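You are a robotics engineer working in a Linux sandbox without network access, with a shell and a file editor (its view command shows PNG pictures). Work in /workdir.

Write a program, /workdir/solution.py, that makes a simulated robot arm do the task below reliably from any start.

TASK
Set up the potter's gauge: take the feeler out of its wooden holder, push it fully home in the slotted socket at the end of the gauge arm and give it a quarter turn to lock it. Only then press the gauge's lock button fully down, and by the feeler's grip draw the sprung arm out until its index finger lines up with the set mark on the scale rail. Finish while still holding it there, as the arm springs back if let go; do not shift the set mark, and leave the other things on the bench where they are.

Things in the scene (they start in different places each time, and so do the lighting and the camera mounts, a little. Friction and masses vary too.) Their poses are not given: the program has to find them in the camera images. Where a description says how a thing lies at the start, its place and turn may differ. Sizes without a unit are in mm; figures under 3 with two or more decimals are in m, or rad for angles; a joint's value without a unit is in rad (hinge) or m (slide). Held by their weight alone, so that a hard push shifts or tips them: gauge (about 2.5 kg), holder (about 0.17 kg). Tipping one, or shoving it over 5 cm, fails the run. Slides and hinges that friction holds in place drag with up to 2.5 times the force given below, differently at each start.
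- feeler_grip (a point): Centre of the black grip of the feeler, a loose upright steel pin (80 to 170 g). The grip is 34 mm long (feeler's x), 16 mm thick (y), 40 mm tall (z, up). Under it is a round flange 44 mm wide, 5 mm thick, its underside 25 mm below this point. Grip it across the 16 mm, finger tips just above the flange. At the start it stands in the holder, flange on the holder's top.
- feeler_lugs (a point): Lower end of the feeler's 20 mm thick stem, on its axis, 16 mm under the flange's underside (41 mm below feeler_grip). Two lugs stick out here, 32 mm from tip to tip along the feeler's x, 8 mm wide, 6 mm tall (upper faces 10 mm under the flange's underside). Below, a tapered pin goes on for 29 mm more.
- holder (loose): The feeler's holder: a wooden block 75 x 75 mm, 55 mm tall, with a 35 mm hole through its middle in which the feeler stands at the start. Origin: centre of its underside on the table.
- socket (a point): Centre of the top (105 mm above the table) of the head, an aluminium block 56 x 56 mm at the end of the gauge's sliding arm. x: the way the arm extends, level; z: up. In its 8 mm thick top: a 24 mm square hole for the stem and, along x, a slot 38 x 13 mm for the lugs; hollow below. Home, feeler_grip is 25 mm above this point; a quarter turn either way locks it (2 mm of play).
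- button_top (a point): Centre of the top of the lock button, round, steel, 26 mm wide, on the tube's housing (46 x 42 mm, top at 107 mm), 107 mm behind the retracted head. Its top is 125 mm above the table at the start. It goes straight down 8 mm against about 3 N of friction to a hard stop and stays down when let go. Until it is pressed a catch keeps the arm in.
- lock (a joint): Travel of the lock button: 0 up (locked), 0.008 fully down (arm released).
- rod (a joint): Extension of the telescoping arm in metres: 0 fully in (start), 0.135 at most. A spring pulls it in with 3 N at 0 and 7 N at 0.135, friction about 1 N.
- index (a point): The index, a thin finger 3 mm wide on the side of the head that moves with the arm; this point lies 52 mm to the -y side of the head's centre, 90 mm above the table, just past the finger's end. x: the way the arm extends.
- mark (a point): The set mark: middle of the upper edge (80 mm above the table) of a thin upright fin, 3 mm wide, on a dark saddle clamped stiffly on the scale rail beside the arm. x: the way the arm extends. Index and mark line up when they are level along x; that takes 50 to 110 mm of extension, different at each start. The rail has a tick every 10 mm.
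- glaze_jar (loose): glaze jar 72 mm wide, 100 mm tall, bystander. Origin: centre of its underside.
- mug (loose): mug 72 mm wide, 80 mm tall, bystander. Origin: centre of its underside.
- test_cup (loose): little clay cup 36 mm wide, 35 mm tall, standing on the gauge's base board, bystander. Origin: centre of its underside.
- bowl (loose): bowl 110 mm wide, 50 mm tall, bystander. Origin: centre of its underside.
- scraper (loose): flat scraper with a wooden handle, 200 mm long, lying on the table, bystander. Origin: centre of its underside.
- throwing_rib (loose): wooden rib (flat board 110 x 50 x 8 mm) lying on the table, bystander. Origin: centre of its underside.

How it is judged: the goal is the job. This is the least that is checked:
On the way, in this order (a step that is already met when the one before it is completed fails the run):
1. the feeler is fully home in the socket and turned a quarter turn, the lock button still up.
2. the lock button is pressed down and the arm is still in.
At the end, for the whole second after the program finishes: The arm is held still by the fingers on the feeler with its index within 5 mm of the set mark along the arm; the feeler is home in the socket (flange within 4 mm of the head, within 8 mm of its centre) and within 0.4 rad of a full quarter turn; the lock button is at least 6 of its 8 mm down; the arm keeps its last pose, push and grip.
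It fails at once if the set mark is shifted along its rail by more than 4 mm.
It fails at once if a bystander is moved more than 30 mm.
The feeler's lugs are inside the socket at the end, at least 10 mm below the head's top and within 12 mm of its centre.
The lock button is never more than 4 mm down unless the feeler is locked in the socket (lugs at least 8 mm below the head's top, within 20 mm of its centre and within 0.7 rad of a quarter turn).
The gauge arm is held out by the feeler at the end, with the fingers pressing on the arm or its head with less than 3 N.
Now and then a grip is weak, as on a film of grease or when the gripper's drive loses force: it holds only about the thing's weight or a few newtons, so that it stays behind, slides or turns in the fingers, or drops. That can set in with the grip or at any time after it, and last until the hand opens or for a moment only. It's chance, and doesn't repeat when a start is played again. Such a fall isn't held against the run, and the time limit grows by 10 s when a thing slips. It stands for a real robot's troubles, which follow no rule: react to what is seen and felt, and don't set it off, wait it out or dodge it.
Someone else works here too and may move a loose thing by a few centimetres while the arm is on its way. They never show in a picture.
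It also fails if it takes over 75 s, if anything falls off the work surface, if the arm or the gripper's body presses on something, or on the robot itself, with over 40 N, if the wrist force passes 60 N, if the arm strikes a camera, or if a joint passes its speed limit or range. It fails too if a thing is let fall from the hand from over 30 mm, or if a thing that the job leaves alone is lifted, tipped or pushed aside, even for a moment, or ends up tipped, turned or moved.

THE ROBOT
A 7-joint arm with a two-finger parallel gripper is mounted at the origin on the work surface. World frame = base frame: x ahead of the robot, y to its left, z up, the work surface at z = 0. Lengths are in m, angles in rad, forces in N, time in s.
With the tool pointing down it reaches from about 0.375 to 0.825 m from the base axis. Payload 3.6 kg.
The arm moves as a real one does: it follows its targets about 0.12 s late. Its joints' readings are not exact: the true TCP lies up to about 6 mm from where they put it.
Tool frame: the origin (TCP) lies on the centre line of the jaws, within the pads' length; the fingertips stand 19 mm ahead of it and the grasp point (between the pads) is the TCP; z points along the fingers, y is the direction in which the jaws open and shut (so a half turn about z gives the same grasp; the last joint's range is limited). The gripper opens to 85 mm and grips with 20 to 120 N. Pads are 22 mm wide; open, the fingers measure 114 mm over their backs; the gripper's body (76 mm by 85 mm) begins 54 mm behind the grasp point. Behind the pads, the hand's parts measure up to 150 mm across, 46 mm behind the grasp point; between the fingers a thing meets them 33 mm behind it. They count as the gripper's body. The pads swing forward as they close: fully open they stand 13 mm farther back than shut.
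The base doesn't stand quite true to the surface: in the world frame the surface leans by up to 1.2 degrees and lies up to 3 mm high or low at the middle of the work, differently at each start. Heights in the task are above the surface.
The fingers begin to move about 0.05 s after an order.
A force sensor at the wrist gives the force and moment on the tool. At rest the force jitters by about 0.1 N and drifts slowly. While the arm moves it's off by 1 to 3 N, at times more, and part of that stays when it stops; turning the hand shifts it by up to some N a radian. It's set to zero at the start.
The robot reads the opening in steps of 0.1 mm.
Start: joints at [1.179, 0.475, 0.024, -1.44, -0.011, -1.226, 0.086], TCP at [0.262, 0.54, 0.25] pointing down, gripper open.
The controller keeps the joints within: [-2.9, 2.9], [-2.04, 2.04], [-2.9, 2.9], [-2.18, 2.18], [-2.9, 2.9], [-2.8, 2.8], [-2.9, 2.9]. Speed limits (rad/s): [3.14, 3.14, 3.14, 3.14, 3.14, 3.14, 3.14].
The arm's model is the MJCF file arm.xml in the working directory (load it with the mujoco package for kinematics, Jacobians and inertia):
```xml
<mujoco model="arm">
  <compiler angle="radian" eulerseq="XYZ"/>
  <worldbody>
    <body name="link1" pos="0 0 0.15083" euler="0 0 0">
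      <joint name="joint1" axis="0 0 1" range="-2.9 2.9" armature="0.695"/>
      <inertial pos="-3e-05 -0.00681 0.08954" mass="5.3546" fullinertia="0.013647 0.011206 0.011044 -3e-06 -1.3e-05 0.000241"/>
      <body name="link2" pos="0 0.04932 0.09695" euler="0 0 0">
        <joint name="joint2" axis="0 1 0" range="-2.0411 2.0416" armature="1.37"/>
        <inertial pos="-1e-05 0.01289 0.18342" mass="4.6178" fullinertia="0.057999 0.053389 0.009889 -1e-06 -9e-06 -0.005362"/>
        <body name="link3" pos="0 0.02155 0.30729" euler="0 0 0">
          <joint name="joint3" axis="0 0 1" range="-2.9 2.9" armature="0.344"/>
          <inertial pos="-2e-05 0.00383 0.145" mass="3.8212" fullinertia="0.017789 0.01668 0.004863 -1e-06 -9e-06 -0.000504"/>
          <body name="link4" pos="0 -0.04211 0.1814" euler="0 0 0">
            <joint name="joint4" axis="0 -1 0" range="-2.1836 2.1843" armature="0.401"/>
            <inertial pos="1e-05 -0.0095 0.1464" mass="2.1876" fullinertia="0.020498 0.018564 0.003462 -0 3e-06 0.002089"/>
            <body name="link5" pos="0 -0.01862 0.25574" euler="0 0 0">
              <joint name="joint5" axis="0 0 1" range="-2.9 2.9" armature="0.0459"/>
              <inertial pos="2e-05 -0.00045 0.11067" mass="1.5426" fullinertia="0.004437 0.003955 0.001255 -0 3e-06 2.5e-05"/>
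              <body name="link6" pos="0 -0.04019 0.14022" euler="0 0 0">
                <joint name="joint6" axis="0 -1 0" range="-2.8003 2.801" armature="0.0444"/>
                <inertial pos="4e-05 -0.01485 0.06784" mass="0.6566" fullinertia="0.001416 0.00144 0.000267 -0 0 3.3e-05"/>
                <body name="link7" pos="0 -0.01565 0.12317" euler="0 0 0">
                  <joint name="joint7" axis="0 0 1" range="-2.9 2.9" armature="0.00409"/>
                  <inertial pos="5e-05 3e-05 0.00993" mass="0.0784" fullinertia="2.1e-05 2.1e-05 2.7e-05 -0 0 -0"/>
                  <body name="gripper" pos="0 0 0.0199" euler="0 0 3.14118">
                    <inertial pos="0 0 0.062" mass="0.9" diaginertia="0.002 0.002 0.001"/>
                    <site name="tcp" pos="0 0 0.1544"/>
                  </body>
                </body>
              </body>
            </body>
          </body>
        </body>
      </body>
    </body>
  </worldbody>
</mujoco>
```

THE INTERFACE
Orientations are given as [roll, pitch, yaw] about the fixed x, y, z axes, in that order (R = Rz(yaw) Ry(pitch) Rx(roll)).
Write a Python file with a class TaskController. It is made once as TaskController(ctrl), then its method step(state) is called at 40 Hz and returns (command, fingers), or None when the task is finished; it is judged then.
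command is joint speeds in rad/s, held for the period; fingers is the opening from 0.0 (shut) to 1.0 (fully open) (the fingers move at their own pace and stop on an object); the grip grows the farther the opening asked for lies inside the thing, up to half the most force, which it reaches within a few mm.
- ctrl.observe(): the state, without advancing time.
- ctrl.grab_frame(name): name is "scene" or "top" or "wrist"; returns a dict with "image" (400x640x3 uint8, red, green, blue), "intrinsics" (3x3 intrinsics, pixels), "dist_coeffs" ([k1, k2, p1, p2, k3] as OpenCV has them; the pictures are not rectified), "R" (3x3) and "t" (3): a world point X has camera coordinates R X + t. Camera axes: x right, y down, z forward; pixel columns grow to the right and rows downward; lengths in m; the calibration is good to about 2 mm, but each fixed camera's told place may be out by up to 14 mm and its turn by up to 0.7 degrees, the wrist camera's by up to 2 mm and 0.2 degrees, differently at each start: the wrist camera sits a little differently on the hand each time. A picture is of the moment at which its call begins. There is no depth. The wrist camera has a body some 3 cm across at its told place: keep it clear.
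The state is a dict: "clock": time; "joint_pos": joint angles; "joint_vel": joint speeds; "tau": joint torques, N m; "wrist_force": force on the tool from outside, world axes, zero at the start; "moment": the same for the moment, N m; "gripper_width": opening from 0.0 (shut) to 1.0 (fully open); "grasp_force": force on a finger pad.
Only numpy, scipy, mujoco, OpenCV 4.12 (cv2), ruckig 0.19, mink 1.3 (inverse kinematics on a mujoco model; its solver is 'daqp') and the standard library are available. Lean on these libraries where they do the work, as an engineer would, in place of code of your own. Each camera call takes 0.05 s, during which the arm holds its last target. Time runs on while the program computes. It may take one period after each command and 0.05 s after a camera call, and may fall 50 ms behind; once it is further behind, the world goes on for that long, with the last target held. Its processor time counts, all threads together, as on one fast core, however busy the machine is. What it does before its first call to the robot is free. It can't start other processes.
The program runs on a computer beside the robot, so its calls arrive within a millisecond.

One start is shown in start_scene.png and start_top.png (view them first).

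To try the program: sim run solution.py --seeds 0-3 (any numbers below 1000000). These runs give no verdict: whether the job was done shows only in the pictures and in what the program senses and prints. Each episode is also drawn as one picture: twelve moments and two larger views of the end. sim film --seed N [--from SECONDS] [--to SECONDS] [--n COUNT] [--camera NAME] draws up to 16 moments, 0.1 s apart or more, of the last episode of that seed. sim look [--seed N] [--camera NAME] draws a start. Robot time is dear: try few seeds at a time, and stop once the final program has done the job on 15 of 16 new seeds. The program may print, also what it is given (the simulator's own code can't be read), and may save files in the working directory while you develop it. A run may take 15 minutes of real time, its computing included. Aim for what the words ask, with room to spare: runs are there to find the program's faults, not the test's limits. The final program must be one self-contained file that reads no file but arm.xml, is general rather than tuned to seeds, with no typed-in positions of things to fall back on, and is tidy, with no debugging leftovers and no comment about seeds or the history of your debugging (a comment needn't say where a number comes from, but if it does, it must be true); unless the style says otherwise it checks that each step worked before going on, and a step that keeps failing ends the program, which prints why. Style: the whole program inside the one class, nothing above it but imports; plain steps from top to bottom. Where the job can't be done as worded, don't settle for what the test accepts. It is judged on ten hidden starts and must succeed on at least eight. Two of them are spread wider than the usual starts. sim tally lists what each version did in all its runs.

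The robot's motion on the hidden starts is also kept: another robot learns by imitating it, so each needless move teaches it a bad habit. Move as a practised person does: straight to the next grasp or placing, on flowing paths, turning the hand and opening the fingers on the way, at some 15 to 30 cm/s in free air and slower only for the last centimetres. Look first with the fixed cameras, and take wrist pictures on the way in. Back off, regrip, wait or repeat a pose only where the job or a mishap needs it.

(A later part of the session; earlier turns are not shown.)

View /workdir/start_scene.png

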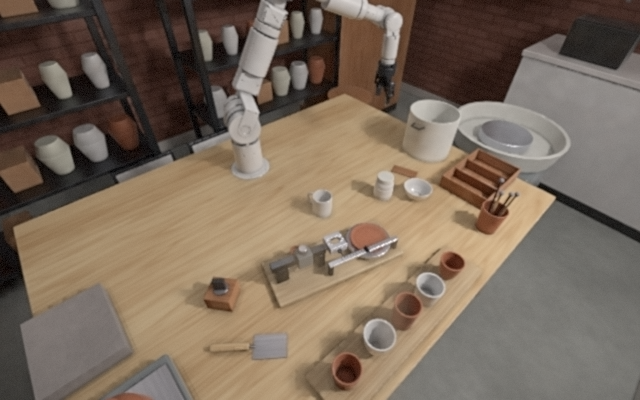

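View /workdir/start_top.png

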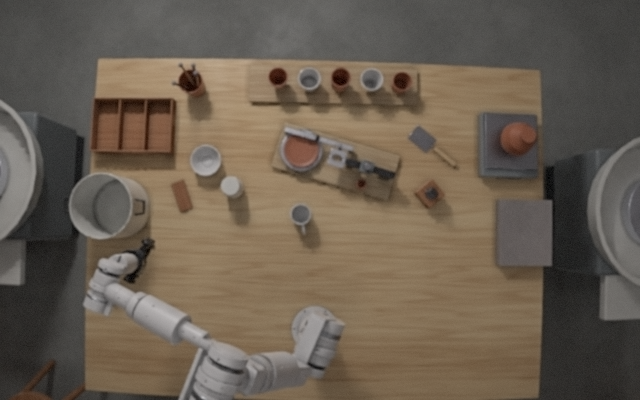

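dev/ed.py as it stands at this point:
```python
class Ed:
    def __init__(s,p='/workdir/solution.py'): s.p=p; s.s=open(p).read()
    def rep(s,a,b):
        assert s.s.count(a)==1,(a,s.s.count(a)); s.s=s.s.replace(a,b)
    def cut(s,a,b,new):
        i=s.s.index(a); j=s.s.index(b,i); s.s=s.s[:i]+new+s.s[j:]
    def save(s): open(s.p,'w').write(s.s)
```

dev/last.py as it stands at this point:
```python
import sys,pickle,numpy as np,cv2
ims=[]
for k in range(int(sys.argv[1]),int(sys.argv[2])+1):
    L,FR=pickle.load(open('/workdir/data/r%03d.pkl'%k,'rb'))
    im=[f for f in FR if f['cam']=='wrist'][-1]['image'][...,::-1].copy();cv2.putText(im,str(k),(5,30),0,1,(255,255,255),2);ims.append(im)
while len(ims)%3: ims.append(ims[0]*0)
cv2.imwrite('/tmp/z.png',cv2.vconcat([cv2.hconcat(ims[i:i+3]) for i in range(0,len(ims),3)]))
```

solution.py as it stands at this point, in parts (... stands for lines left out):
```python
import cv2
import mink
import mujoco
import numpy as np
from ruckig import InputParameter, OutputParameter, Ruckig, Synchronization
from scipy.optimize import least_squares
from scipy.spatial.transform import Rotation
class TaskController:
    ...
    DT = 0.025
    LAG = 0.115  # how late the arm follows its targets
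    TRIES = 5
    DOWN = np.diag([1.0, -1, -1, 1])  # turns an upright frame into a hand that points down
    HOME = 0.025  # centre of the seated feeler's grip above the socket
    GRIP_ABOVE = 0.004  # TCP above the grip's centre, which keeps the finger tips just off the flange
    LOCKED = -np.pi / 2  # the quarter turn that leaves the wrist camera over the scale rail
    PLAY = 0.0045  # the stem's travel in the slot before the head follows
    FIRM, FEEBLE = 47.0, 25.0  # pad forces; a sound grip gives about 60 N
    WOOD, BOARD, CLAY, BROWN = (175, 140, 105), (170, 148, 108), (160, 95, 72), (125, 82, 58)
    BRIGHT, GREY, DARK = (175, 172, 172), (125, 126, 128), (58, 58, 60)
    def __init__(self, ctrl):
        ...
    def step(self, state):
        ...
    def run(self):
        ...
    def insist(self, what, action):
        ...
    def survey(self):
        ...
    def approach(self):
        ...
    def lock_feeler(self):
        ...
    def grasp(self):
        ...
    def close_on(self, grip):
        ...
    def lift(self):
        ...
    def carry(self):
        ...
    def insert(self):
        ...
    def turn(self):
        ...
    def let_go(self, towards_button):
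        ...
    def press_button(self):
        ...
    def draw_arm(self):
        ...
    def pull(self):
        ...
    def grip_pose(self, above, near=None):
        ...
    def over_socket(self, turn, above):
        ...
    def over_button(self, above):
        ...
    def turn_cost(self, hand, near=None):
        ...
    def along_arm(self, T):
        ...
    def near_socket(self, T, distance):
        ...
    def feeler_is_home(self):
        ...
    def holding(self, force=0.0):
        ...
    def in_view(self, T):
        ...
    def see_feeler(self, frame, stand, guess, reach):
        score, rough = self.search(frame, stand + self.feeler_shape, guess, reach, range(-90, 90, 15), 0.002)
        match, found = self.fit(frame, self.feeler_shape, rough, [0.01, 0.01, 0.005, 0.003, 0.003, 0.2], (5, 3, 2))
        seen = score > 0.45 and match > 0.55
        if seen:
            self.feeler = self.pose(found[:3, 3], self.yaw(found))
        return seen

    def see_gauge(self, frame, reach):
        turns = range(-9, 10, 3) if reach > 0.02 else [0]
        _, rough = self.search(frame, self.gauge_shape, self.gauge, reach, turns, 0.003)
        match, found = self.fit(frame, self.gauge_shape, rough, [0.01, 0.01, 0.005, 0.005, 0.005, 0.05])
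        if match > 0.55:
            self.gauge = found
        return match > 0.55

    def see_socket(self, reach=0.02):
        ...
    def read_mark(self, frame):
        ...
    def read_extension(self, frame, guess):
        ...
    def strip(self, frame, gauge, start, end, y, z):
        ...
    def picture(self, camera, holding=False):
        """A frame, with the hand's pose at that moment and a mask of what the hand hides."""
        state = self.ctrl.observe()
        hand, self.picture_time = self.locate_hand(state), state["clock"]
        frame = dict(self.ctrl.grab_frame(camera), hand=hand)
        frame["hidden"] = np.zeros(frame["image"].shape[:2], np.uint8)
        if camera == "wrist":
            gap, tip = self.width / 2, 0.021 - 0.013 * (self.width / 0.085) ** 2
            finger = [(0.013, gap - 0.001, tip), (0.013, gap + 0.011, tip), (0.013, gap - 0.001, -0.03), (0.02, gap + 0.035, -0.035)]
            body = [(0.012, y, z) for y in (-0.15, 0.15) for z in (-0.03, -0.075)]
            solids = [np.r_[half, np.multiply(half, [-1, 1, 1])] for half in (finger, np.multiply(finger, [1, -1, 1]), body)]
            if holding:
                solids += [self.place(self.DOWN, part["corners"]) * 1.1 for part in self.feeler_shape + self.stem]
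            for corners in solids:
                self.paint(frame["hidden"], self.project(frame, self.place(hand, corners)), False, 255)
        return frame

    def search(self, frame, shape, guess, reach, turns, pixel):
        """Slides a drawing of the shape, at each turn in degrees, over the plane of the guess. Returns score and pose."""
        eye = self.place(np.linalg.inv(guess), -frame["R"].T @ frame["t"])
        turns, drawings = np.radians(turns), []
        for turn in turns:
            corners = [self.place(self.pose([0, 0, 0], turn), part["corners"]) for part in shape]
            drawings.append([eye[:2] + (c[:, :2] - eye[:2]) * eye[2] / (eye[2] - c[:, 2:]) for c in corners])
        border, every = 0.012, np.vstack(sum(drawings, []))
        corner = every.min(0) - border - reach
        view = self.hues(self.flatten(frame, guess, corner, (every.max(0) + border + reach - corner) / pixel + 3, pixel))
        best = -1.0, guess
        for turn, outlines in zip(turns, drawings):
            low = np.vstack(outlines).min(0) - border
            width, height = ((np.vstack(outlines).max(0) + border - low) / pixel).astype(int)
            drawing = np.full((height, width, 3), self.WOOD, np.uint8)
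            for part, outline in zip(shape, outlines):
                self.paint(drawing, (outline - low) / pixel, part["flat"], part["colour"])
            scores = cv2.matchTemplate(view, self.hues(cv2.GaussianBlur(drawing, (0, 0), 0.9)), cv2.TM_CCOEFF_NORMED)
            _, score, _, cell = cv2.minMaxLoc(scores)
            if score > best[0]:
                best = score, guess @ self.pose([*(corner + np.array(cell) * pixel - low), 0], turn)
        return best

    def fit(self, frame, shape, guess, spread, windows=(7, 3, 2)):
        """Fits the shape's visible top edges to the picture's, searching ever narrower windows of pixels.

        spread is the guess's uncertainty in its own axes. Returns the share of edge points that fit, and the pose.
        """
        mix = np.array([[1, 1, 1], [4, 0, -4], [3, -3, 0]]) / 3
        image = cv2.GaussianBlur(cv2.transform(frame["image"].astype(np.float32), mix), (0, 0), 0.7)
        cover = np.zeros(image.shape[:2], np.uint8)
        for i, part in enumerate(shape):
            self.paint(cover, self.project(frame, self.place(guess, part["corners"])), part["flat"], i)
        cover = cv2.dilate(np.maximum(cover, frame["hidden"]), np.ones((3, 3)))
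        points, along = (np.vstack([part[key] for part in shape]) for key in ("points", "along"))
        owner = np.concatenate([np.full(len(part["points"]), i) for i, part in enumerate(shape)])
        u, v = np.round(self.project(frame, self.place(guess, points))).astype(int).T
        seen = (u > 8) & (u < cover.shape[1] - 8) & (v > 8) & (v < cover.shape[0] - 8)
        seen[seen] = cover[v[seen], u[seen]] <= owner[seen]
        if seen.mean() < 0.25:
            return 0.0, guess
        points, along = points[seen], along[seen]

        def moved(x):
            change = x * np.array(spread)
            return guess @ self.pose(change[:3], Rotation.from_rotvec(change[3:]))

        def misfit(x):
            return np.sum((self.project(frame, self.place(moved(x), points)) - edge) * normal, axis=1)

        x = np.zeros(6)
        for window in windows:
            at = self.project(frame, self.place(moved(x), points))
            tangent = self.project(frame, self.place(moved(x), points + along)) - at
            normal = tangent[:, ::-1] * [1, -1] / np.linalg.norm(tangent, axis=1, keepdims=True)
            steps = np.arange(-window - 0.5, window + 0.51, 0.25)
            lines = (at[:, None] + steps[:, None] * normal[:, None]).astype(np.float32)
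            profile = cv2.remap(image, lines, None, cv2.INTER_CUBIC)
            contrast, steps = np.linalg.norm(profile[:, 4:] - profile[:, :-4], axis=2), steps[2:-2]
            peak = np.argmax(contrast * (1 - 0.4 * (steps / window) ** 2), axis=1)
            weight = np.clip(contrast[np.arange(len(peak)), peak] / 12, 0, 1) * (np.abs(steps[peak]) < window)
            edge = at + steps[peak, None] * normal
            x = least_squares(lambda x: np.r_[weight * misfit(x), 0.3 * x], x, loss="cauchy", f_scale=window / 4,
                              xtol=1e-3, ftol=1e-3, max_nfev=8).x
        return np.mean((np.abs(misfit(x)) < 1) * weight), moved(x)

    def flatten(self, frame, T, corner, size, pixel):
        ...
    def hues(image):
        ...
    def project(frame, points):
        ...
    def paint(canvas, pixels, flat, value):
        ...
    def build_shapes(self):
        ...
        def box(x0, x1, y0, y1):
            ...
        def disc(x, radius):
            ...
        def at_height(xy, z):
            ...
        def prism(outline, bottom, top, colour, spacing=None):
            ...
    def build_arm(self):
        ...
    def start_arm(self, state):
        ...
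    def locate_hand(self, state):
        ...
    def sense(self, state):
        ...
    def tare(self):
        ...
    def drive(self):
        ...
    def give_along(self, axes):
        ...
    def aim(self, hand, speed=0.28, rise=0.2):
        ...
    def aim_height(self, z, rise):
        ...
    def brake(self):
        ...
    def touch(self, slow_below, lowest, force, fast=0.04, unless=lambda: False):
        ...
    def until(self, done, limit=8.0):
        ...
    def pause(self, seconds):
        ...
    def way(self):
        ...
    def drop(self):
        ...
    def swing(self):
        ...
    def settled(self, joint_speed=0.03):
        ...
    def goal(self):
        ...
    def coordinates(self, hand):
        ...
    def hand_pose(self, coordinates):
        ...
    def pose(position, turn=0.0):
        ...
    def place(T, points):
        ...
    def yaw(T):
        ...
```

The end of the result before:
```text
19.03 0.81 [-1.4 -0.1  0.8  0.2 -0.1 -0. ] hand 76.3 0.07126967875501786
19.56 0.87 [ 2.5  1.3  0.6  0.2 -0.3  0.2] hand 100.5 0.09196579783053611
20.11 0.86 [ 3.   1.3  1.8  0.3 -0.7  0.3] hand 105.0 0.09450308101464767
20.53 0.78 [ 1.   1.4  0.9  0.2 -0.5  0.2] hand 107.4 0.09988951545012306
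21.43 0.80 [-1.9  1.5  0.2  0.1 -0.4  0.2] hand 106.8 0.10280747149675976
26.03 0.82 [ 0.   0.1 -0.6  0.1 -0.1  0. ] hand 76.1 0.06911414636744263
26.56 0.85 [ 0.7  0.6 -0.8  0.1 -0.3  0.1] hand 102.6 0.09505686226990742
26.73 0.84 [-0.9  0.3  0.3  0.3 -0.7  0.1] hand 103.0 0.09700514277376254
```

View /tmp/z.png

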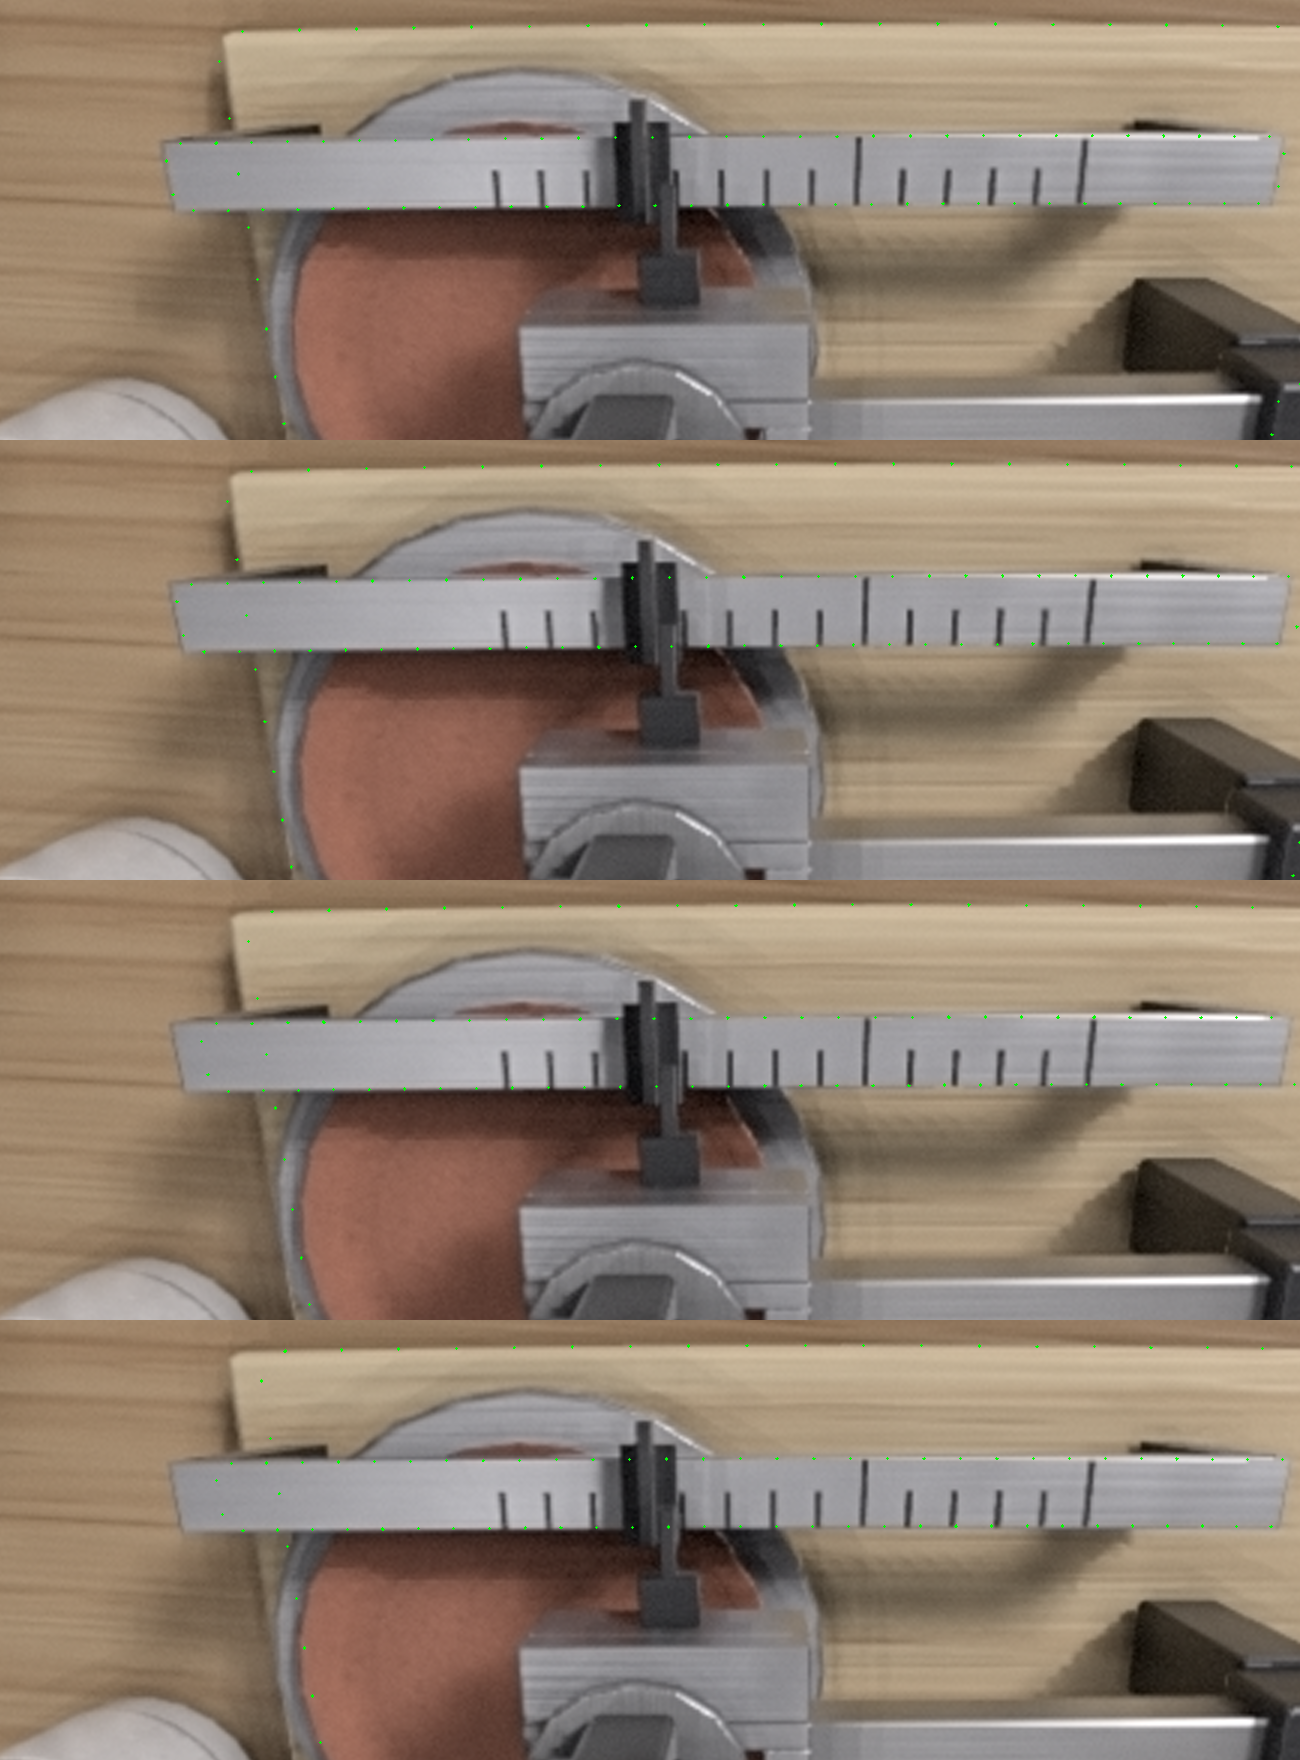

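```bash
cd /workdir; cat > dev/off.py <<'E'
import sys,pickle,numpy as np,cv2,glob
sys.path.insert(0,'/workdir')
from solution import TaskController as C, Rotation
np.set_printoptions(precision=1,suppress=True,linewidth=220)
v=C.__new__(C);v.build_shapes()
def bar(f,g,lo,hi,y,z,half,signed):
    x,c=v.strip(f,g,lo-half-.003,hi+half+.003,y,z);o=np.arange(lo,hi,.00025)
    if signed:
        e=np.gradient(np.log(c.mean(1)+10));s=np.sqrt(np.maximum(-np.interp(o-half,x,e),0)*np.maximum(np.interp(o+half,x,e),0))
    else:
        e=np.linalg.norm(np.gradient(c,axis=0),axis=1);s=np.sqrt(np.interp(o-half,x,e)*np.interp(o+half,x,e))
    return o[s.argmax()]*1000
for k in list(range(1,4))+list(range(5,14))+list(range(22,33)):
    L,FR=pickle.load(open('/workdir/data/r%03d.pkl'%k,'rb'));out=[]
    for f in FR:
        if f['cam']!='wrist':continue
        G=[x for x in f['fits'] if x[0]=='fit' and len(x[1])>=6]
        if not G: continue
        g=G[0][3][1]
        if np.cos(v.yaw(f['hand'])-v.yaw(g)+np.pi/2)<.9: continue
        v.gauge=g
        out.append('%s%.1f/%.1f/%.1f'%('*' if len(G[0][1])==6 else '',v.read_mark(f)*1000,bar(f,g,.035,.125,-.059,-.033,.006,1),bar(f,g,.035,.125,-.059,-.033,.006,0)))
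    print(k,*out)
E
python dev/off.py
cat > dev/off2.py <<'E'
import sys,pickle,numpy as np,cv2,glob
np.set_printoptions(precision=0,suppress=True,linewidth=250)
src=open('/workdir/solution.py').read()
D=[]
for k in range(0,33):
    L,FR=pickle.load(open('/workdir/data/r%03d.pkl'%k,'rb'))
    t0=[l['clock'] for l in L if l['phase'].startswith(('lift','carry'))][0]
    W=[f for f in FR if f['cam']=='wrist' and f['clock']<t0];best=max(W,key=lambda f:f['fits'][1][3][0])
    D.append((FR[0],W[0],best['fits'][1][3][1]))
for side,blur,flange in ((None,.9,None),((100,95,92),.9,None),((100,95,92),1.6,None),((85,80,78),1.6,None),((110,100,95),1.6,(110,110,112)),((85,80,78),1.2,(110,110,112))):
    s=src.replace('(0, 0), 0.9)','(0, 0), %f)'%blur);g={};exec(s,g);C=g['TaskController'];v=C.__new__(C);v.build_shapes()
    sh=v.holder+v.feeler_shape
    if side:
        top=dict(sh[2],corners=np.r_[sh[2]['corners'][:4],sh[2]['corners'][:4]]);sh=[sh[0],dict(sh[1],colour=flange or sh[1]['colour']),dict(sh[2],colour=side),top]
    e1=[];e2=[]
    for t,w,T in D:
        err=lambda R:(np.degrees(v.yaw(R)-v.yaw(T))+90)%180-90
        e1.append(err(v.search(t,sh,v.pose(t['fits'][3][3][1][:3,3]),.008,range(-90,90,15),.002)[1]))
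        e2.append(err(v.search(w,sh,v.pose(w['fits'][0][2][:3,3]),.07,range(-90,90,15),.002)[1]))
    print(side,blur,flange,np.mean(np.abs(e1)).round(1),np.mean(np.abs(e2)).round(1));print('  ',np.array(e1));print('  ',np.array(e2))
print(np.array([(np.degrees(v.yaw(d[2]))+90)%180-90 for d in D]))
E
python dev/off2.py
```

```text
1 70.5/70.5/56.5 70.5/71.5/56.5 *72.5/71.0/58.5
2 98.5/99.5/99.5 98.5/100.5/100.5 *99.0/100.0/100.0
3 86.5/87.0/87.0 86.0/86.5/86.5 *87.0/87.0/87.0
5 86.5/87.0/87.0 87.0/85.5/85.5 *86.5/87.0/87.0
6 53.5/53.5/53.5 53.5/53.5/53.8 *55.0/54.8/54.5
7 108.5/109.5/109.5 108.5/108.0/108.0 *108.0/111.0/111.0
8 68.0/68.5/68.5 68.0/68.5/56.0 *68.5/69.0/69.0
9 87.0/87.0/87.0 86.5/86.8/86.8 *87.0/87.0/87.3 *87.0/87.5/87.5
10 70.5/70.5/56.5 70.5/70.5/56.0 *71.5/70.5/58.0 *71.5/70.0/58.0
11 86.5/87.0/87.0 86.0/86.5/86.5 86.5/87.0/87.0 *86.5/87.0/87.0 *87.0/87.0/87.0
12 53.5/53.5/53.5 53.5/53.5/53.8 53.5/53.5/53.5 *55.0/54.5/54.5 *55.5/55.0/55.0 *55.5/55.0/55.0
13 108.5/109.5/109.5 108.5/110.5/110.5 *107.0/110.5/110.5 *108.0/110.5/110.5
22 73.5/74.0/74.0 73.5/74.0/73.8 *74.0/74.5/74.5 *74.0/74.5/74.5 *74.5/74.5/74.5
23 85.0/85.8/94.0 85.0/85.5/85.5 *85.5/86.0/86.0 *86.0/86.5/86.5
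24 97.5/97.5/97.5 98.0/98.0/97.5 *98.5/97.5/97.5 *99.5/98.3/98.5 *101.5/100.3/100.5 *106.0/104.5/104.5 *109.0/108.0/108.0 97.5/97.5/96.5 *99.0/98.0/98.0 *99.5/98.5/98.5 *101.5/100.3/100.0
25 78.5/79.5/92.0 78.5/79.5/92.0 *79.0/79.5/92.5 *79.0/79.5/80.0
26 93.5/93.5/93.5 93.5/93.0/93.0 *94.0/94.0/94.0 *95.0/95.0/95.0
27 56.0/56.0/56.0 55.5/56.0/54.5 *56.5/56.5/56.5 *57.0/57.0/56.8
28 92.5/91.5/90.5 92.0/89.0/90.5 *91.5/91.5/91.5 *92.0/92.0/92.0
29 106.0/104.3/104.0 106.0/104.5/104.5 *108.0/107.5/107.5 *108.0/107.5/107.5
30 85.5/85.5/85.5 85.0/85.0/94.0 *85.5/85.5/85.5 *85.0/85.5/85.5
31 69.0/69.5/69.5 68.5/69.5/56.0 *69.0/70.0/55.5 *69.5/70.0/70.0
32 101.5/101.8/101.8 101.5/101.5/101.5 *102.0/102.0/102.0 *114.5/114.5/114.5
None 0.9 None 18.7 16.0
   [  2. -13.   2.  46.  -3.  -8.  -8.  14.  -3.  -8. -26.  46.  -8.  14.   4.  -4.  13. -10.   4.  50. -16.  25.  -3.  74.  53. -25.   2.  43.   3. -10.  18.  39.  18.]
   [  2.  62.   2. -14.  -3.   7.   7.  -1.  12.  -8. -11. -14.  -8.  -1.   4.  11.  -2. -85.  19.   5.  14.  10.  12.  -1.  23.   5.  32. -17. -12.   5.   3. -36.  78.]
(100, 95, 92) 0.9 None 25.7 14.3
   [  2. -28.   2.  76. -33.  67.  -8.  14.  -3.  67. -41.  76.  -8.  14.   4.  -4.  -2. -10.   4.  50. -46.  25.  -3.  74.  68.   5.   2.  13. -27. -10.  18.  24.  18.]
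   [  2. -88.   2. -14.  -3.   7.   7.  14.  12.  -8. -11. -14.  -8.  -1.   4.  11.  -2.   5.   4.   5.  14.  10.  12.  -1.  23.   5.  32. -17. -12.   5.   3. -36.  78.]
(100, 95, 92) 1.6 None 25.2 17.2
   [  2. -28.   2.  76. -33.  67.  -8.  14.  12.  67. -41.  76.  -8.  14.   4.  -4.  -2.  35.   4.  50. -46.  -5.  -3.  74.  68.   5.   2.  13.   3.   5.  18.  24.  18.]
   [  2. -88.   2. -14.  -3.   7.   7.  14.  12.  -8. -11. -14.  -8.  -1.   4.  11.  -2. -85.  19.   5.  14.  10.  12.  -1.  23.   5.  32. -17. -12.   5.   3. -36.  78.]
(85, 80, 78) 1.6 None 23.9 17.4
   [  2. -28.   2.  76. -33.  37.  -8.  14.  12.  37. -41.  76.  -8.  14.   4.  -4.  -2. -10.   4.  50. -46.  10. -18.  74.  68.   5.   2.  13.   3. -10.  18.  39.  18.]
   [  2. -88.   2. -14.  -3.   7.   7.  14.  12.  -8. -11. -14.  -8.  -1.   4.  11. -17. -85.  19.   5.  14.  10.  -3.  -1.  23.   5.  32. -17. -12.   5.   3. -36.  78.]
(110, 100, 95) 1.6 (110, 110, 112) 39.9 15.0
   [-28. -28. -28. -89. -33.  67. -68.  14.  27.  67. -41. -89. -68.  14.   4.  -4. -77.  80.   4.  20. -61. -35. -18. -76.  68.   5.   2.  13. -27.  20. -12. -51.  78.]
   [  2. -88.   2. -14.  -3.   7.  -8.  14.  12.  -8. -41. -14.  -8.  -1.   4.  11.  -2.  65.   4.   5.  14.  10.  12.  -1.  23. -10.  32.  -2. -12.   5.   3. -36.  18.]
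(85, 80, 78) 1.2 (110, 110, 112) 27.9 15.9
   [  2. -28.   2.  76. -33.  67. -23.  14.  12.  67. -41.  76. -23.  14.   4.  -4.  -2.  20.   4.  50. -61.  25. -18.  74.  68.   5.   2.  13. -27.   5.  18.  24.  18.]
   [  2. -88.   2. -14.  -3.   7.   7.  -1.  12.  -8. -11. -14.  -8.  -1.   4.  11.  -2.  65.   4.   5.  14.  10.  12.  -1.  23. -10.  32. -17. -12.   5.   3. -36.  78.]
[-32. -32. -32. -31.   3.  -7. -37.   1.  33.  -7. -19. -31. -37.   1. -34.  19.  17.  25.  41. -50. -14. -10. -12. -44.  52.  70.  -2. -43.  -3.  -5. -33. -24.  12.]
```

```bash
cd /workdir; python - <<'E'
import sys;sys.path.insert(0,'/workdir/dev')
from ed import Ed
e=Ed()
e.rep('''        mix = np.array([[1, 1, 1], [4, 0, -4], [3, -3, 0]]) / 3
        image = cv2.GaussianBlur(cv2.transform(frame["image"].astype(np.float32), mix), (0, 0), 0.7)
        cover = np.zeros(image.shape[:2], np.uint8)
''','''        cover = np.zeros_like(frame["hidden"])
''')
e.rep('cv2.remap(image, lines, None','cv2.remap(frame["smooth"], lines, None')
e.rep('''        frame["hidden"] = np.zeros(''','''        mix = np.array([[1, 1, 1], [4, 0, -4], [3, -3, 0]]) / 3  # brightness and two colour differences
        frame["smooth"] = cv2.GaussianBlur(cv2.transform(frame["image"].astype(np.float32), mix), (0, 0), 0.7)
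        frame["hidden"] = np.zeros(''')
e.rep('''    def see_gauge(''','''    def turn_grip(self, frame, guess, step):
        """Turns the guessed feeler until its grip's top lies on the strongest edges, allowing for small shifts."""
        grip = self.feeler_shape[1]
        options = [guess @ self.pose([0, 0, 0], turn) for turn in np.radians(range(0, 180, 6))]
        at, ahead = (self.project(frame, np.vstack([self.place(T, points) for T in options]))
                     for points in (grip["points"], grip["points"] + grip["along"]))
        normal = (ahead - at)[:, ::-1] * [1, -1] / np.linalg.norm(ahead - at, axis=1, keepdims=True)
        at = at + step * np.mgrid[-2:3, -2:3].reshape(2, -1).T[:, None]
        one, other = (cv2.remap(frame["smooth"], (at + side * normal).astype(np.float32), None, cv2.INTER_LINEAR) for side in (-1, 1))
        contrast = np.sqrt(np.linalg.norm(one - other, axis=2))
        return options[np.argmax(contrast.reshape(25, len(options), -1).mean(axis=2).max(axis=0))]

    def see_gauge(''')
e.save()
E
cat > dev/off2.py <<'E'
import sys,pickle,numpy as np,cv2,glob,time
np.set_printoptions(precision=0,suppress=True,linewidth=250)
sys.path.insert(0,'/workdir')
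from solution import TaskController as C
v=C.__new__(C);v.build_shapes()
D=[];S=[]
def prep(f): f['smooth']=cv2.GaussianBlur(cv2.transform(f['image'].astype('f4'),np.array([[1,1,1],[4,0,-4],[3,-3,0]])/3),(0,0),.7);return f
for k in range(0,33):
    L,FR=pickle.load(open('/workdir/data/r%03d.pkl'%k,'rb'))
    t0=[l['clock'] for l in L if l['phase'].startswith(('lift','carry'))][0]
    W=[prep(f) for f in FR if f['cam']=='wrist' and f['clock']<t0];best=max(W,key=lambda f:f['fits'][1][3][0])
    D.append((prep(FR[0]),W,best['fits'][1][3][1]));S+=[prep(f) for f in FR if f['cam']=='wrist' and len(f['fits'])==4]
sh=v.holder+v.feeler_shape
err=lambda R,T:(np.degrees(v.yaw(R)-v.yaw(T))+90)%180-90
for st in (.2,.4):
    e=np.array([err(v.turn_grip(t,t['fits'][3][3][1],st),T) for t,W,T in D]);print('top',st,np.abs(e).mean(),e)
for turns in (range(0,180,45),[0]):
  for i in (0,1):
    E=[]
    for t,W,T in D:
        w=W[i];t0=time.time();r=v.search(w,sh,v.pose(w['fits'][0][2][:3,3]),.07,turns,.002)[1];r=v.turn_grip(w,r,1.5);m,F=v.fit(w,v.feeler_shape,r,[.01,.01,.005,.003,.003,.2],(5,3,2))
        E.append((err(r,T),err(F,T),m*100,np.linalg.norm((F-T)[:2,3])*1000,(F-T)[2,3]*1000,(time.time()-t0)*1000))
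    print(turns,i);print(np.array(E).T)
E=[]
for f in S:
    g=f['fits'][1][3][1];T=g@v.pose([0,0,.025],np.pi/2);r=v.search(f,v.head_top+v.feeler_shape,g@v.pose([0,0,.025]),.012,range(0,180,45),.002)[1];r=v.turn_grip(f,r,1.5);m,F=v.fit(f,v.feeler_shape,r,[.01,.01,.005,.003,.003,.2],(5,3,2))
    E.append((err(r,T),err(F,T),m*100,np.linalg.norm((F-T)[:2,3])*1000,(F-T)[2,3]*1000))
print(np.array(E).T)
E
python dev/off2.py
```

```text
top 0.2 3.895109542224894 [  2.   8.  -1.   4.  -3.  -2.  -5.  -1.   3.  -2.  -5.   4.  -5.  -1.   4.   2.   4.   2.  -5.   8.   2.   7.   3. -10.   8.  -4.   2.   4.  -0.  -1.   3.   9.   3.]
top 0.4 3.847484692315623 [ 2.  8. -1.  4. -3.  4.  1. -1.  3.  4. -5.  4.  1. -1.  4.  2.  4.  2. -5.  8.  2.  7.  3. -4.  8. -4. -4.  4. -0.  5.  3. 15.  3.]
range(0, 180, 45) 0
[[-1. 71. -1. -2. -3.  1. -2. -1.  0.  1.  1. -2. -2. -1.  1. -4.  1. -1. -2. -1.  2. -2. -0. -1.  2.  2. -1. -2.  3. -1.  0. -3. -0.]
 [ 0. 73. -0.  0. -1.  1. -0. -1. -1.  1.  1. -0. -0.  0.  1.  0.  0.  0.  0. -2.  7. -0.  0.  0.  2.  0.  4.  0. -0.  0. -0. -3.  1.]
 [89. 38. 94. 85. 90. 94. 92. 84. 94. 95. 89. 83. 83. 98. 88. 82. 98. 93. 88. 92. 70. 86. 90. 87. 70. 97. 72. 95. 95. 86. 92. 88. 99.]
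 [ 1.  6.  0.  2.  0.  1.  2.  1.  1.  1.  1.  2.  2.  0.  2.  1.  0.  1.  0.  2.  2.  1.  1.  4.  2.  0.  2.  0.  0.  4.  1.  2.  1.]
 [ 5. -6. -0.  2.  0.  2.  1. -1. -1.  0.  1.  2. -1.  0.  1. -2.  0. -1.  1. -4. -1. -1. -0.  2. -0. -0.  1. -1. -0. -8. -0. -3.  2.]
 [28. 22. 22. 24. 23. 23. 23. 24. 24. 24. 26. 25. 23. 23. 25. 24. 25. 24. 22. 24. 24. 23. 23. 24. 25. 24. 25. 25. 24. 26. 23. 26. 23.]]
range(0, 180, 45) 1
[[-1. 14. -1. -2. -3.  1. -2. -1.  0.  1.  1. -2. -2. -1.  1. -1.  1.  2. -2. -1.  2. -2. -0. -1. -1.  2.  2. -2.  3. -1.  0. -3. -0.]
 [ 0. 12. -0. -0. -1. -0.  0. -0.  0.  0.  0.  0.  0.  0.  0. -0.  0.  0.  0.  0.  1.  0. -0. -0.  0. -0. -0. -0. -0. -0.  0. -0.  0.]
 [99. 89. 99. 97. 93. 96. 95. 95. 95. 97. 90. 93. 93. 94. 93. 95. 94. 92. 97. 98. 71. 95. 94. 98. 98. 99. 94. 96. 91. 95. 99. 95. 91.]
 [ 1.  0.  0.  0.  0.  0.  0.  0.  0.  0.  0.  0.  0.  0.  0.  0.  0.  1.  0.  0.  0.  0.  0.  0.  0.  0.  0.  0.  1.  0.  0.  2.  0.]
 [ 5. -0.  0. -0.  0. -0.  0.  0.  0. -0. -0. -0. -0. -1.  0. -0.  0. -2. -0.  0. -0.  0.  0.  0. -0.  0.  0. -0.  1.  0.  0. -4.  0.]
 [22. 24. 26. 29. 26. 26. 23. 24. 25. 23. 26. 25. 25. 25. 22. 25. 23. 25. 28. 25. 24. 22. 24. 24. 26. 26. 23. 23. 23. 23. 22. 26. 28.]]
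[0] 0
[[  2.  68.   2.   1.  -3.   1.   1.  -1.  -3.   1.   1.   1.   1.  -1.  -2.  -1.   1.  -1.   1.   2.   2.  -2.  -0.   2.  -4.   2.  -4.   1.   3.  -1.  -3.   0.  -0.]
 [  0.  60.   0.  -0.  -1.   1.   0.  -1.   0.   1.   1.  -0.  -0.   0.   1.   0.   0.   0.   0.  -1.   6.  -0.   1.   0.  -6.   0.  -6.   0.  -0.   0.  -0.  -2.   1.]
 [ 89.  51.  95.  84.  90.  94.  93.  85.  94.  95.  89.  88.  85.  98.  90.  82.  98. 100.  88.  93.  70.  85.  88.  87.  79.  97.  74.  94.  93.  87.  90.  91.  99.]
 [  1.   1.   0.   2.   0.   1.   2.   1.   5.   1.   1.   2.   2.   0.   2.   1.   0.   1.   0.   2.   1.   1.   1.   4.   2.   0.   2.   0.   0.   4.   1.   2.   1.]
 [  5. -10.  -1.   2.   0.   2.   0.  -1. -10.   0.   1.   3.  -1.   0.   2.  -2.   0.  -0.   1.  -4.  -0.  -1.  -0.   2.   0.  -0.   3.  -1.  -0.  -9.   0.  -3.   2.]
 [ 19.  22.  18.  20.  19.  18.  18.  19.  20.  18.  20.  17.  17.  16.  19.  19.  23.  20.  18.  19.  15.  17.  18.  18.  15.  16.  17.  19.  17.  18.  15.  17.  16.]]
[0] 1
[[ 2. 14.  2.  1. -3.  1.  1. -1.  3.  1.  1.  1.  1. -1. -2. -1.  1. -1.  1.  2.  2. -2. -0.  2.  2.  2.  2.  1.  3. -1. -3.  0. -0.]
 [ 0. 12. -0. -0. -1. -0.  0. -0.  0.  0.  0. -0.  0.  0.  0. -0.  0.  0.  0.  0.  1.  0. -0.  0. -0.  0. -1. -0. -0. -0.  0. -0.  0.]
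 [99. 89. 98. 97. 93. 96. 91. 95. 94. 97. 90. 90. 93. 96. 92. 95. 94. 94. 98. 98. 71. 95. 94. 97. 98. 99. 95. 95. 91. 95. 99. 95. 91.]
 [ 1.  0.  0.  0.  0.  0.  0.  0.  0.  0.  0.  0.  0.  0.  0.  0.  0.  1.  0.  0.  0.  0.  0.  0.  0.  0.  0.  0.  1.  0.  0.  2.  0.]
 [ 5. -0.  0. -0.  0. -0.  0.  0.  0. -0. -0. -0. -0. -1. -0. -0.  0. -2. -0. -0. -0.  0.  0.  0.  0.  0. -0. -0.  1.  0.  0. -4.  0.]
 [17. 17. 20. 18. 18. 18. 17. 17. 16. 15. 19. 18. 17. 18. 17. 17. 16. 15. 20. 16. 17. 16. 18. 18. 19. 20. 18. 16. 16. 16. 17. 17. 21.]]
[[  0.  12.   0.   0.   0.   0.   3.   0.   0.   0.   0.   0.   0.  12.   0.   0.   0.   6.  15.   0.   0.   0. -48.   0.   0.   0.   0.   0.   0.   0.   6.   0.   6.   0.  12.]
 [  0.   8.  -0.  -5.  -1.  -2.  -0.   1.   1.   0.   0.  -0.  -1.  11.  -0.   5.   1.   7.  13.   0.  -1.   0. -47.   1.   1.  -0.  -0.  -0.  -0.   0.   1.   1.   2.  -0.  10.]
 [ 92.  57.  72.  48.  86.  75.  78.  74.  78.  75.  73.  73.  84.  63.  80.  62.  73.  65.  47.  87.  83.  77.  41.  71.  77.  79.  76.  62.  61.  80.  85.  83.  80.  89.  63.]
 [  2.   3.   3.   4.   1.   1.   4.   3.   3.   4.   2.   2.   3.   2.   1.   2.   1.   2.   4.   2.   1.   2.   8.   1.   2.   3.   3.   2.   2.   1.   1.   1.   0.   2.   2.]
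 [  4.  -1.   3.  -8.   4.   2.   1.   1.  -0.   3.   3.   3.  -2.  -2.   5.   4.   2.  -1.   4.   4.   2.   2.  -5.   4.   3.   4.   1.   2.   3.   3.   4.   4.   3.   4.  -0.]]
```

```bash
cd /workdir; python dev/show.py 32 7.2 8.4 1;  python dev/show.py 32 25.8 27.7 3
```

```text
7.20 grasp/close_on [ 375.7 -258.3   91.7] e [-0.1 -0.2 -0.1] yaw 0.22 F [ 0.7  0.7 -0.3] Mz -0.01 w 19.4 g 0 cpu 0
7.22 grasp/close_on [ 375.7 -258.3   91.7] e [-0.1 -0.1 -0.1] yaw 0.22 F [0.6 2.2 7.3] Mz 0.00 w 15.7 g 16 cpu 0
7.25 grasp/close_on [ 376.  -258.5   91.9] e [-0.4  0.  -0.3] yaw 0.22 F [ 2.9  1.6 10.8] Mz -0.01 w 15.2 g 60 cpu 0
7.28 grasp/close_on [ 376.1 -258.5   91.9] e [-0.4  0.  -0.3] yaw 0.22 F [3.1 0.3 9.7] Mz -0.01 w 15.2 g 60 cpu 1
7.30 lift           [ 376.  -258.5   91.9] e [-0.4  0.  -0.3] yaw 0.22 F [ 0.8  1.3 11.4] Mz 0.00 w 15.2 g 60 cpu 0
7.33 lift           [ 376.  -258.5   91.9] e [-0.4 -0.  -0.1] yaw 0.22 F [ 0.7  1.6 11.9] Mz -0.01 w 15.2 g 60 cpu 0
7.35 lift           [ 376.  -258.5   91.9] e [-0.4  0.   0.4] yaw 0.22 F [ 0.7  1.6 12.5] Mz -0.00 w 15.2 g 60 cpu 0
7.38 lift           [ 376.  -258.5   91.9] e [-0.4  0.   1.4] yaw 0.22 F [ 0.6  1.6 12. ] Mz -0.00 w 15.2 g 60 cpu 0
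7.40 lift           [ 376.  -258.5   91.9] e [-0.4  0.   2.8] yaw 0.22 F [ 0.6  1.5 12.3] Mz -0.01 w 15.2 g 60 cpu 0
7.42 lift           [ 376.  -258.5   91.7] e [-0.4 -0.   4.9] yaw 0.23 F [0.9 0.9 8.9] Mz 0.00 w 15.2 g 61 cpu 0
7.45 lift           [ 376.  -258.5   91.7] e [-0.4 -0.   7.4] yaw 0.23 F [1.4 0.  4.5] Mz -0.00 w 15.2 g 60 cpu 1
7.47 lift           [ 375.7 -258.3   91.8] e [-0.1 -0.2 10.3] yaw 0.23 F [ 1.7 -0.4  2.1] Mz -0.01 w 15.4 g 43 cpu 0
7.50 lift           [ 374.9 -257.9   91.8] e [ 0.7 -0.6 13.5] yaw 0.23 F [ 1.8 -0.5  0.2] Mz -0.00 w 15.7 g 18 cpu 1
7.53 lift           [ 373.8 -257.3   92.3] e [ 1.8 -1.2 16.4] yaw 0.23 F [ 1.5  0.  -1. ] Mz 0.00 w 15.9 g 8 cpu 0
7.55 lift           [ 373.  -257.    93.6] e [ 2.6 -1.5 18.6] yaw 0.22 F [ 0.9  0.5 -1.3] Mz 0.00 w 15.9 g 6 cpu 0
7.58 lift           [ 372.7 -256.8   95.7] e [ 2.9 -1.7 19.9] yaw 0.22 F [ 0.7  0.5 -1.3] Mz -0.00 w 15.9 g 5 cpu 0
7.60 lift           [ 372.8 -256.8   98.3] e [ 2.8 -1.6 20.4] yaw 0.22 F [ 0.8  0.5 -1.2] Mz 0.00 w 15.9 g 4 cpu 0
7.62 lift           [ 373.  -256.9  101.4] e [ 2.6 -1.5 19.9] yaw 0.22 F [ 0.9  0.5 -1. ] Mz -0.00 w 15.9 g 4 cpu 0
7.65 lift           [ 373.4 -257.1  104.8] e [ 2.3 -1.4 18.6] yaw 0.22 F [ 0.6  0.4 -0.4] Mz 0.00 w 15.9 g 4 cpu 1
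7.67 lift           [ 373.7 -257.3  108.3] e [ 1.9 -1.1 16.8] yaw 0.22 F [0.5 0.2 0.3] Mz 0.00 w 15.9 g 3 cpu 1
7.70 lift           [ 374.  -257.6  111.6] e [ 1.6 -0.9 14.7] yaw 0.22 F [ 1.2 -0.   0.3] Mz -0.01 w 15.9 g 3 cpu 0
7.72 lift           [ 374.3 -257.8  114.7] e [ 1.3 -0.7 12.2] yaw 0.22 F [ 1.8  0.1 -0.1] Mz -0.01 w 15.9 g 3 cpu 0
7.75 lift           [ 374.6 -258.   117.6] e [ 1.  -0.4  9.4] yaw 0.22 F [1.4 0.7 0.2] Mz -0.00 w 15.9 g 2 cpu 0
7.78 lift           [ 374.9 -258.2  120.2] e [ 0.7 -0.3  6.6] yaw 0.22 F [1.4 1.4 0.1] Mz -0.00 w 15.9 g 3 cpu 1
7.80 lift           [ 375.2 -258.4  122.2] e [ 0.4 -0.1  3.6] yaw 0.22 F [ 1.5  1.7 -0.3] Mz -0.01 w 15.7 g 4 cpu 0
7.83 lift           [ 375.4 -258.6  123.8] e [0.2 0.1 0.7] yaw 0.22 F [ 1.2  1.2 -0.6] Mz -0.00 w 15.6 g 4 cpu 0
7.85 lift           [ 375.6 -258.7  125. ] e [-0.   0.3 -2. ] yaw 0.22 F [ 1.  -0.1 -0.2] Mz -0.01 w 14.3 g 1 cpu 0
7.88 let_go         [ 376.1 -259.1  125.6] e [-0.5  0.6 -4.4] yaw 0.22 F [ 1.4 -0.6  0.2] Mz -0.01 w 10.2 g 0 cpu 0
7.90 let_go         [ 376.1 -259.1  125.7] e [-0.5  0.6 -6.3] yaw 0.22 F [ 1.5 -0.1  0.1] Mz -0.01 w 6.2 g 0 cpu 0
7.92 let_go         [ 376.  -259.   125.6] e [-0.4  0.5 -7.8] yaw 0.22 F [ 1.   0.5 -0.6] Mz -0.00 w 2.2 g 0 cpu 0
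7.95 let_go         [ 375.9 -259.   125.6] e [-0.3  0.6 -9.2] yaw 0.22 F [ 0.7  0.5 -0.8] Mz -0.01 w 4.6 g 0 cpu 0
7.97 let_go         [ 376.1 -259.1  125.5] e [-0.5  0.6 -9.8] yaw 0.22 F [0.7 0.4 0.3] Mz -0.01 w 8.1 g 0 cpu 0
8.00 let_go         [ 376.6 -259.3  124.8] e [-1.   0.8 -9.6] yaw 0.22 F [0.5 0.9 1.9] Mz 0.01 w 11.7 g 3 cpu 0
8.03 let_go         [ 377.1 -261.1  124.6] e [-1.5  2.7 -9.6] yaw 0.22 F [-0.4 -1.1 11.1] Mz 0.03 w 15.5 g 9 cpu 0
8.05 let_go         [ 377.4 -262.6  124.4] e [-1.8  4.1 -9.4] yaw 0.22 F [-0.4 -2.7 23.8] Mz 0.01 w 19.1 g 14 cpu 0
8.07 let_go         [ 377.7 -264.5  124.3] e [-2.   6.  -9.2] yaw 0.22 F [ 0.7 -1.6 31.2] Mz -0.01 w 22.9 g 17 cpu 0
8.10 let_go         [ 378.2 -265.8  124.1] e [-2.6  7.4 -8.8] yaw 0.22 F [-0.2 -4.6 33.5] Mz 0.06 w 26.7 g 17 cpu 0
8.12 let_go         [ 378.7 -266.7  124.1] e [-3.1  8.2 -8.3] yaw 0.22 F [-1.7 -7.9 32.6] Mz 0.04 w 30.4 g 16 cpu 0
8.15 let_go         [ 379.2 -267.2  124. ] e [-3.6  8.8 -7.3] yaw 0.22 F [-1.4 -8.  29.9] Mz 0.03 w 34.1 g 13 cpu 0
8.18 let_go         [ 379.4 -267.1  123.6] e [-3.8  8.7 -5.5] yaw 0.22 F [-0.  -7.1 27.8] Mz -0.00 w 37.8 g 14 cpu 1
8.20 let_go         [ 379.1 -266.9  123.3] e [-3.5  8.4 -3.2] yaw 0.22 F [ 2.  -5.5 25.3] Mz -0.01 w 41.6 g 11 cpu 0
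8.22 let_go         [ 378.6 -266.4  122.9] e [-3.   8.  -0.3] yaw 0.22 F [ 2.4 -4.2 20.7] Mz -0.01 w 44.3 g 9 cpu 0
8.25 let_go         [ 378.4 -266.2  122.8] e [-2.8  7.7  2.7] yaw 0.22 F [ 2.  -3.6 17.5] Mz -0.01 w 44.9 g 8 cpu 0
8.28 let_go         [ 378.1 -265.9  122.8] e [-2.5  7.4  5.8] yaw 0.22 F [ 3.1 -3.8 16. ] Mz -0.03 w 45.0 g 8 cpu 0
8.30 let_go         [ 377.5 -265.2  122.9] e [-1.8  6.7  9. ] yaw 0.22 F [ 4.  -3.9 13.8] Mz -0.04 w 45.0 g 6 cpu 0
8.32 let_go         [ 376.3 -263.8  123.1] e [-0.7  5.4 12.1] yaw 0.22 F [ 3.3 -3.3  7.5] Mz -0.01 w 45.0 g 2 cpu 0
8.35 let_go         [ 375.5 -261.1  123.5] e [ 0.1  2.7 14.7] yaw 0.21 F [3.6 1.4 0.1] Mz -0.05 w 45.0 g 0 cpu 0
8.38 let_go         [ 374.2 -258.5  124.6] e [ 1.4  0.  16.4] yaw 0.22 F [ 3.2  3.7 -2.2] Mz -0.00 w 45.0 g 0 cpu 0
8.40 let_go         [ 373.6 -256.8  126.3] e [ 2.  -1.7 17. ] yaw 0.22 F [ 0.6  1.9 -2. ] Mz 0.00 w 45.0 g 0 cpu 0
25.80 draw_arm/close_on [548.2 115.4 132.9] e [ 0.2 -0.7 -0.2] yaw 0.19 F [-0.1 -0.5 -0.2] Mz -0.01 w 31.8 g 0 cpu 0
25.88 draw_arm/close_on [548.3 115.4 132.6] e [ 0.1 -0.7  0.1] yaw 0.19 F [ 0.1 -0.5 -0.1] Mz -0.00 w 20.6 g 0 cpu 1
25.95 draw_arm/close_on [548.8 115.5 132.7] e [-0.4 -0.8 -0. ] yaw 0.19 F [-0.1 -0.1  2.6] Mz -0.00 w 15.3 g 60 cpu 0
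26.02 draw_arm/pull  [548.7 115.5 132.7] e [-0.4 -0.5 -0.7] yaw 0.19 F [-0.2 -0.   4. ] Mz -0.01 w 15.3 g 60 cpu 0
26.10 draw_arm/pull  [548.7 115.5 132.7] e [-0.8  1.5 -2.2] yaw 0.19 F [-0.3 -0.1  4.3] Mz 0.00 w 15.3 g 60 cpu 1
26.18 draw_arm/pull  [548.8 115.6 132.6] e [-1.7  6.1 -2. ] yaw 0.19 F [-2.2 -1.5 13.3] Mz 0.00 w 15.3 g 61 cpu 1
26.25 draw_arm/pull  [548.7 115.6 132.7] e [-2.9 12.8 -1.4] yaw 0.19 F [-1.9 -2.3 14.3] Mz 0.05 w 15.3 g 61 cpu 1
26.32 draw_arm/pull  [548.6 118.1 132.7] e [-3.9 17.8 -1.1] yaw 0.19 F [ 0.9 -4.4 10.9] Mz 0.01 w 15.3 g 61 cpu 0
26.40 draw_arm/pull  [547.5 123.9 132.6] e [-4.1 19.3 -0.6] yaw 0.19 F [ 2.  -5.7 13.2] Mz 0.04 w 15.3 g 61 cpu 0
26.48 draw_arm/pull  [546.1 130.9 132.4] e [-4.1 19.7  0. ] yaw 0.19 F [ 2.  -5.8 13.3] Mz 0.05 w 15.3 g 61 cpu 0
26.55 draw_arm/pull  [544.8 138.1 132.4] e [-4.  19.9  0.4] yaw 0.19 F [ 2.3 -6.  10. ] Mz 0.04 w 15.3 g 61 cpu 0
26.62 draw_arm/pull  [543.5 145.5 132.3] e [-4.1 19.8  0.6] yaw 0.19 F [ 2.2 -5.4  7.7] Mz 0.04 w 15.3 g 60 cpu 0
26.70 draw_arm/pull  [542.4 153.1 132.1] e [-4.2 19.6  0.7] yaw 0.19 F [ 4.2 -6.   5.6] Mz 0.03 w 15.3 g 60 cpu 0
26.77 draw_arm/pull  [540.9 161.  132. ] e [-3.9 19.   0.9] yaw 0.19 F [ 5.2 -5.6  3.1] Mz 0.04 w 15.3 g 59 cpu 0
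26.85 draw_arm/pull  [539.5 169.  131.8] e [-3.6 18.5  1. ] yaw 0.19 F [ 4.2 -5.6  1. ] Mz 0.04 w 15.3 g 59 cpu 0
26.93 draw_arm/pull  [538.  176.9 131.7] e [-3.3 18.   1.1] yaw 0.19 F [ 4.9 -6.5 -0.7] Mz 0.04 w 15.3 g 59 cpu 0
27.00 draw_arm/pull  [536.5 184.7 131.6] e [-3.1 17.6  1.2] yaw 0.19 F [ 4.3 -7.2 -1.8] Mz 0.04 w 15.3 g 59 cpu 1
27.07 draw_arm/pull  [534.8 192.4 131.5] e [-2.5 16.9  1.3] yaw 0.19 F [ 3.8 -7.2 -2.5] Mz 0.04 w 15.3 g 59 cpu 23
27.20 draw_arm/pull  [532.  203.2 131.3] e [-1.  12.   1.5] yaw 0.19 F [ 3.4 -6.2 -2.8] Mz 0.03 w 15.3 g 59 cpu 0
27.27 draw_arm/pull  [530.5 207.7 131.3] e [-0.8 10.9  1.5] yaw 0.19 F [ 4.  -7.  -3.1] Mz 0.04 w 15.3 g 59 cpu 0
27.35 draw_arm/pull  [529.  212.2 131.3] e [-0.2  7.4  1.5] yaw 0.19 F [ 2.6 -6.7 -2.7] Mz 0.05 w 15.3 g 59 cpu 0
27.43 draw_arm/pull  [527.9 215.2 131.2] e [0.9 4.4 1.5] yaw 0.19 F [ 2.4 -6.2 -2.4] Mz 0.04 w 15.3 g 59 cpu 0
27.50 draw_arm/pull  [527.4 216.4 131.2] e [1.4 3.2 1.6] yaw 0.19 F [ 2.2 -6.9 -2.1] Mz 0.04 w 15.3 g 59 cpu 0
27.57 draw_arm/pull  [527.2 216.8 131.2] e [1.5 2.8 1.6] yaw 0.19 F [ 3.  -6.7 -2.6] Mz 0.04 w 15.3 g 59 cpu 0
```

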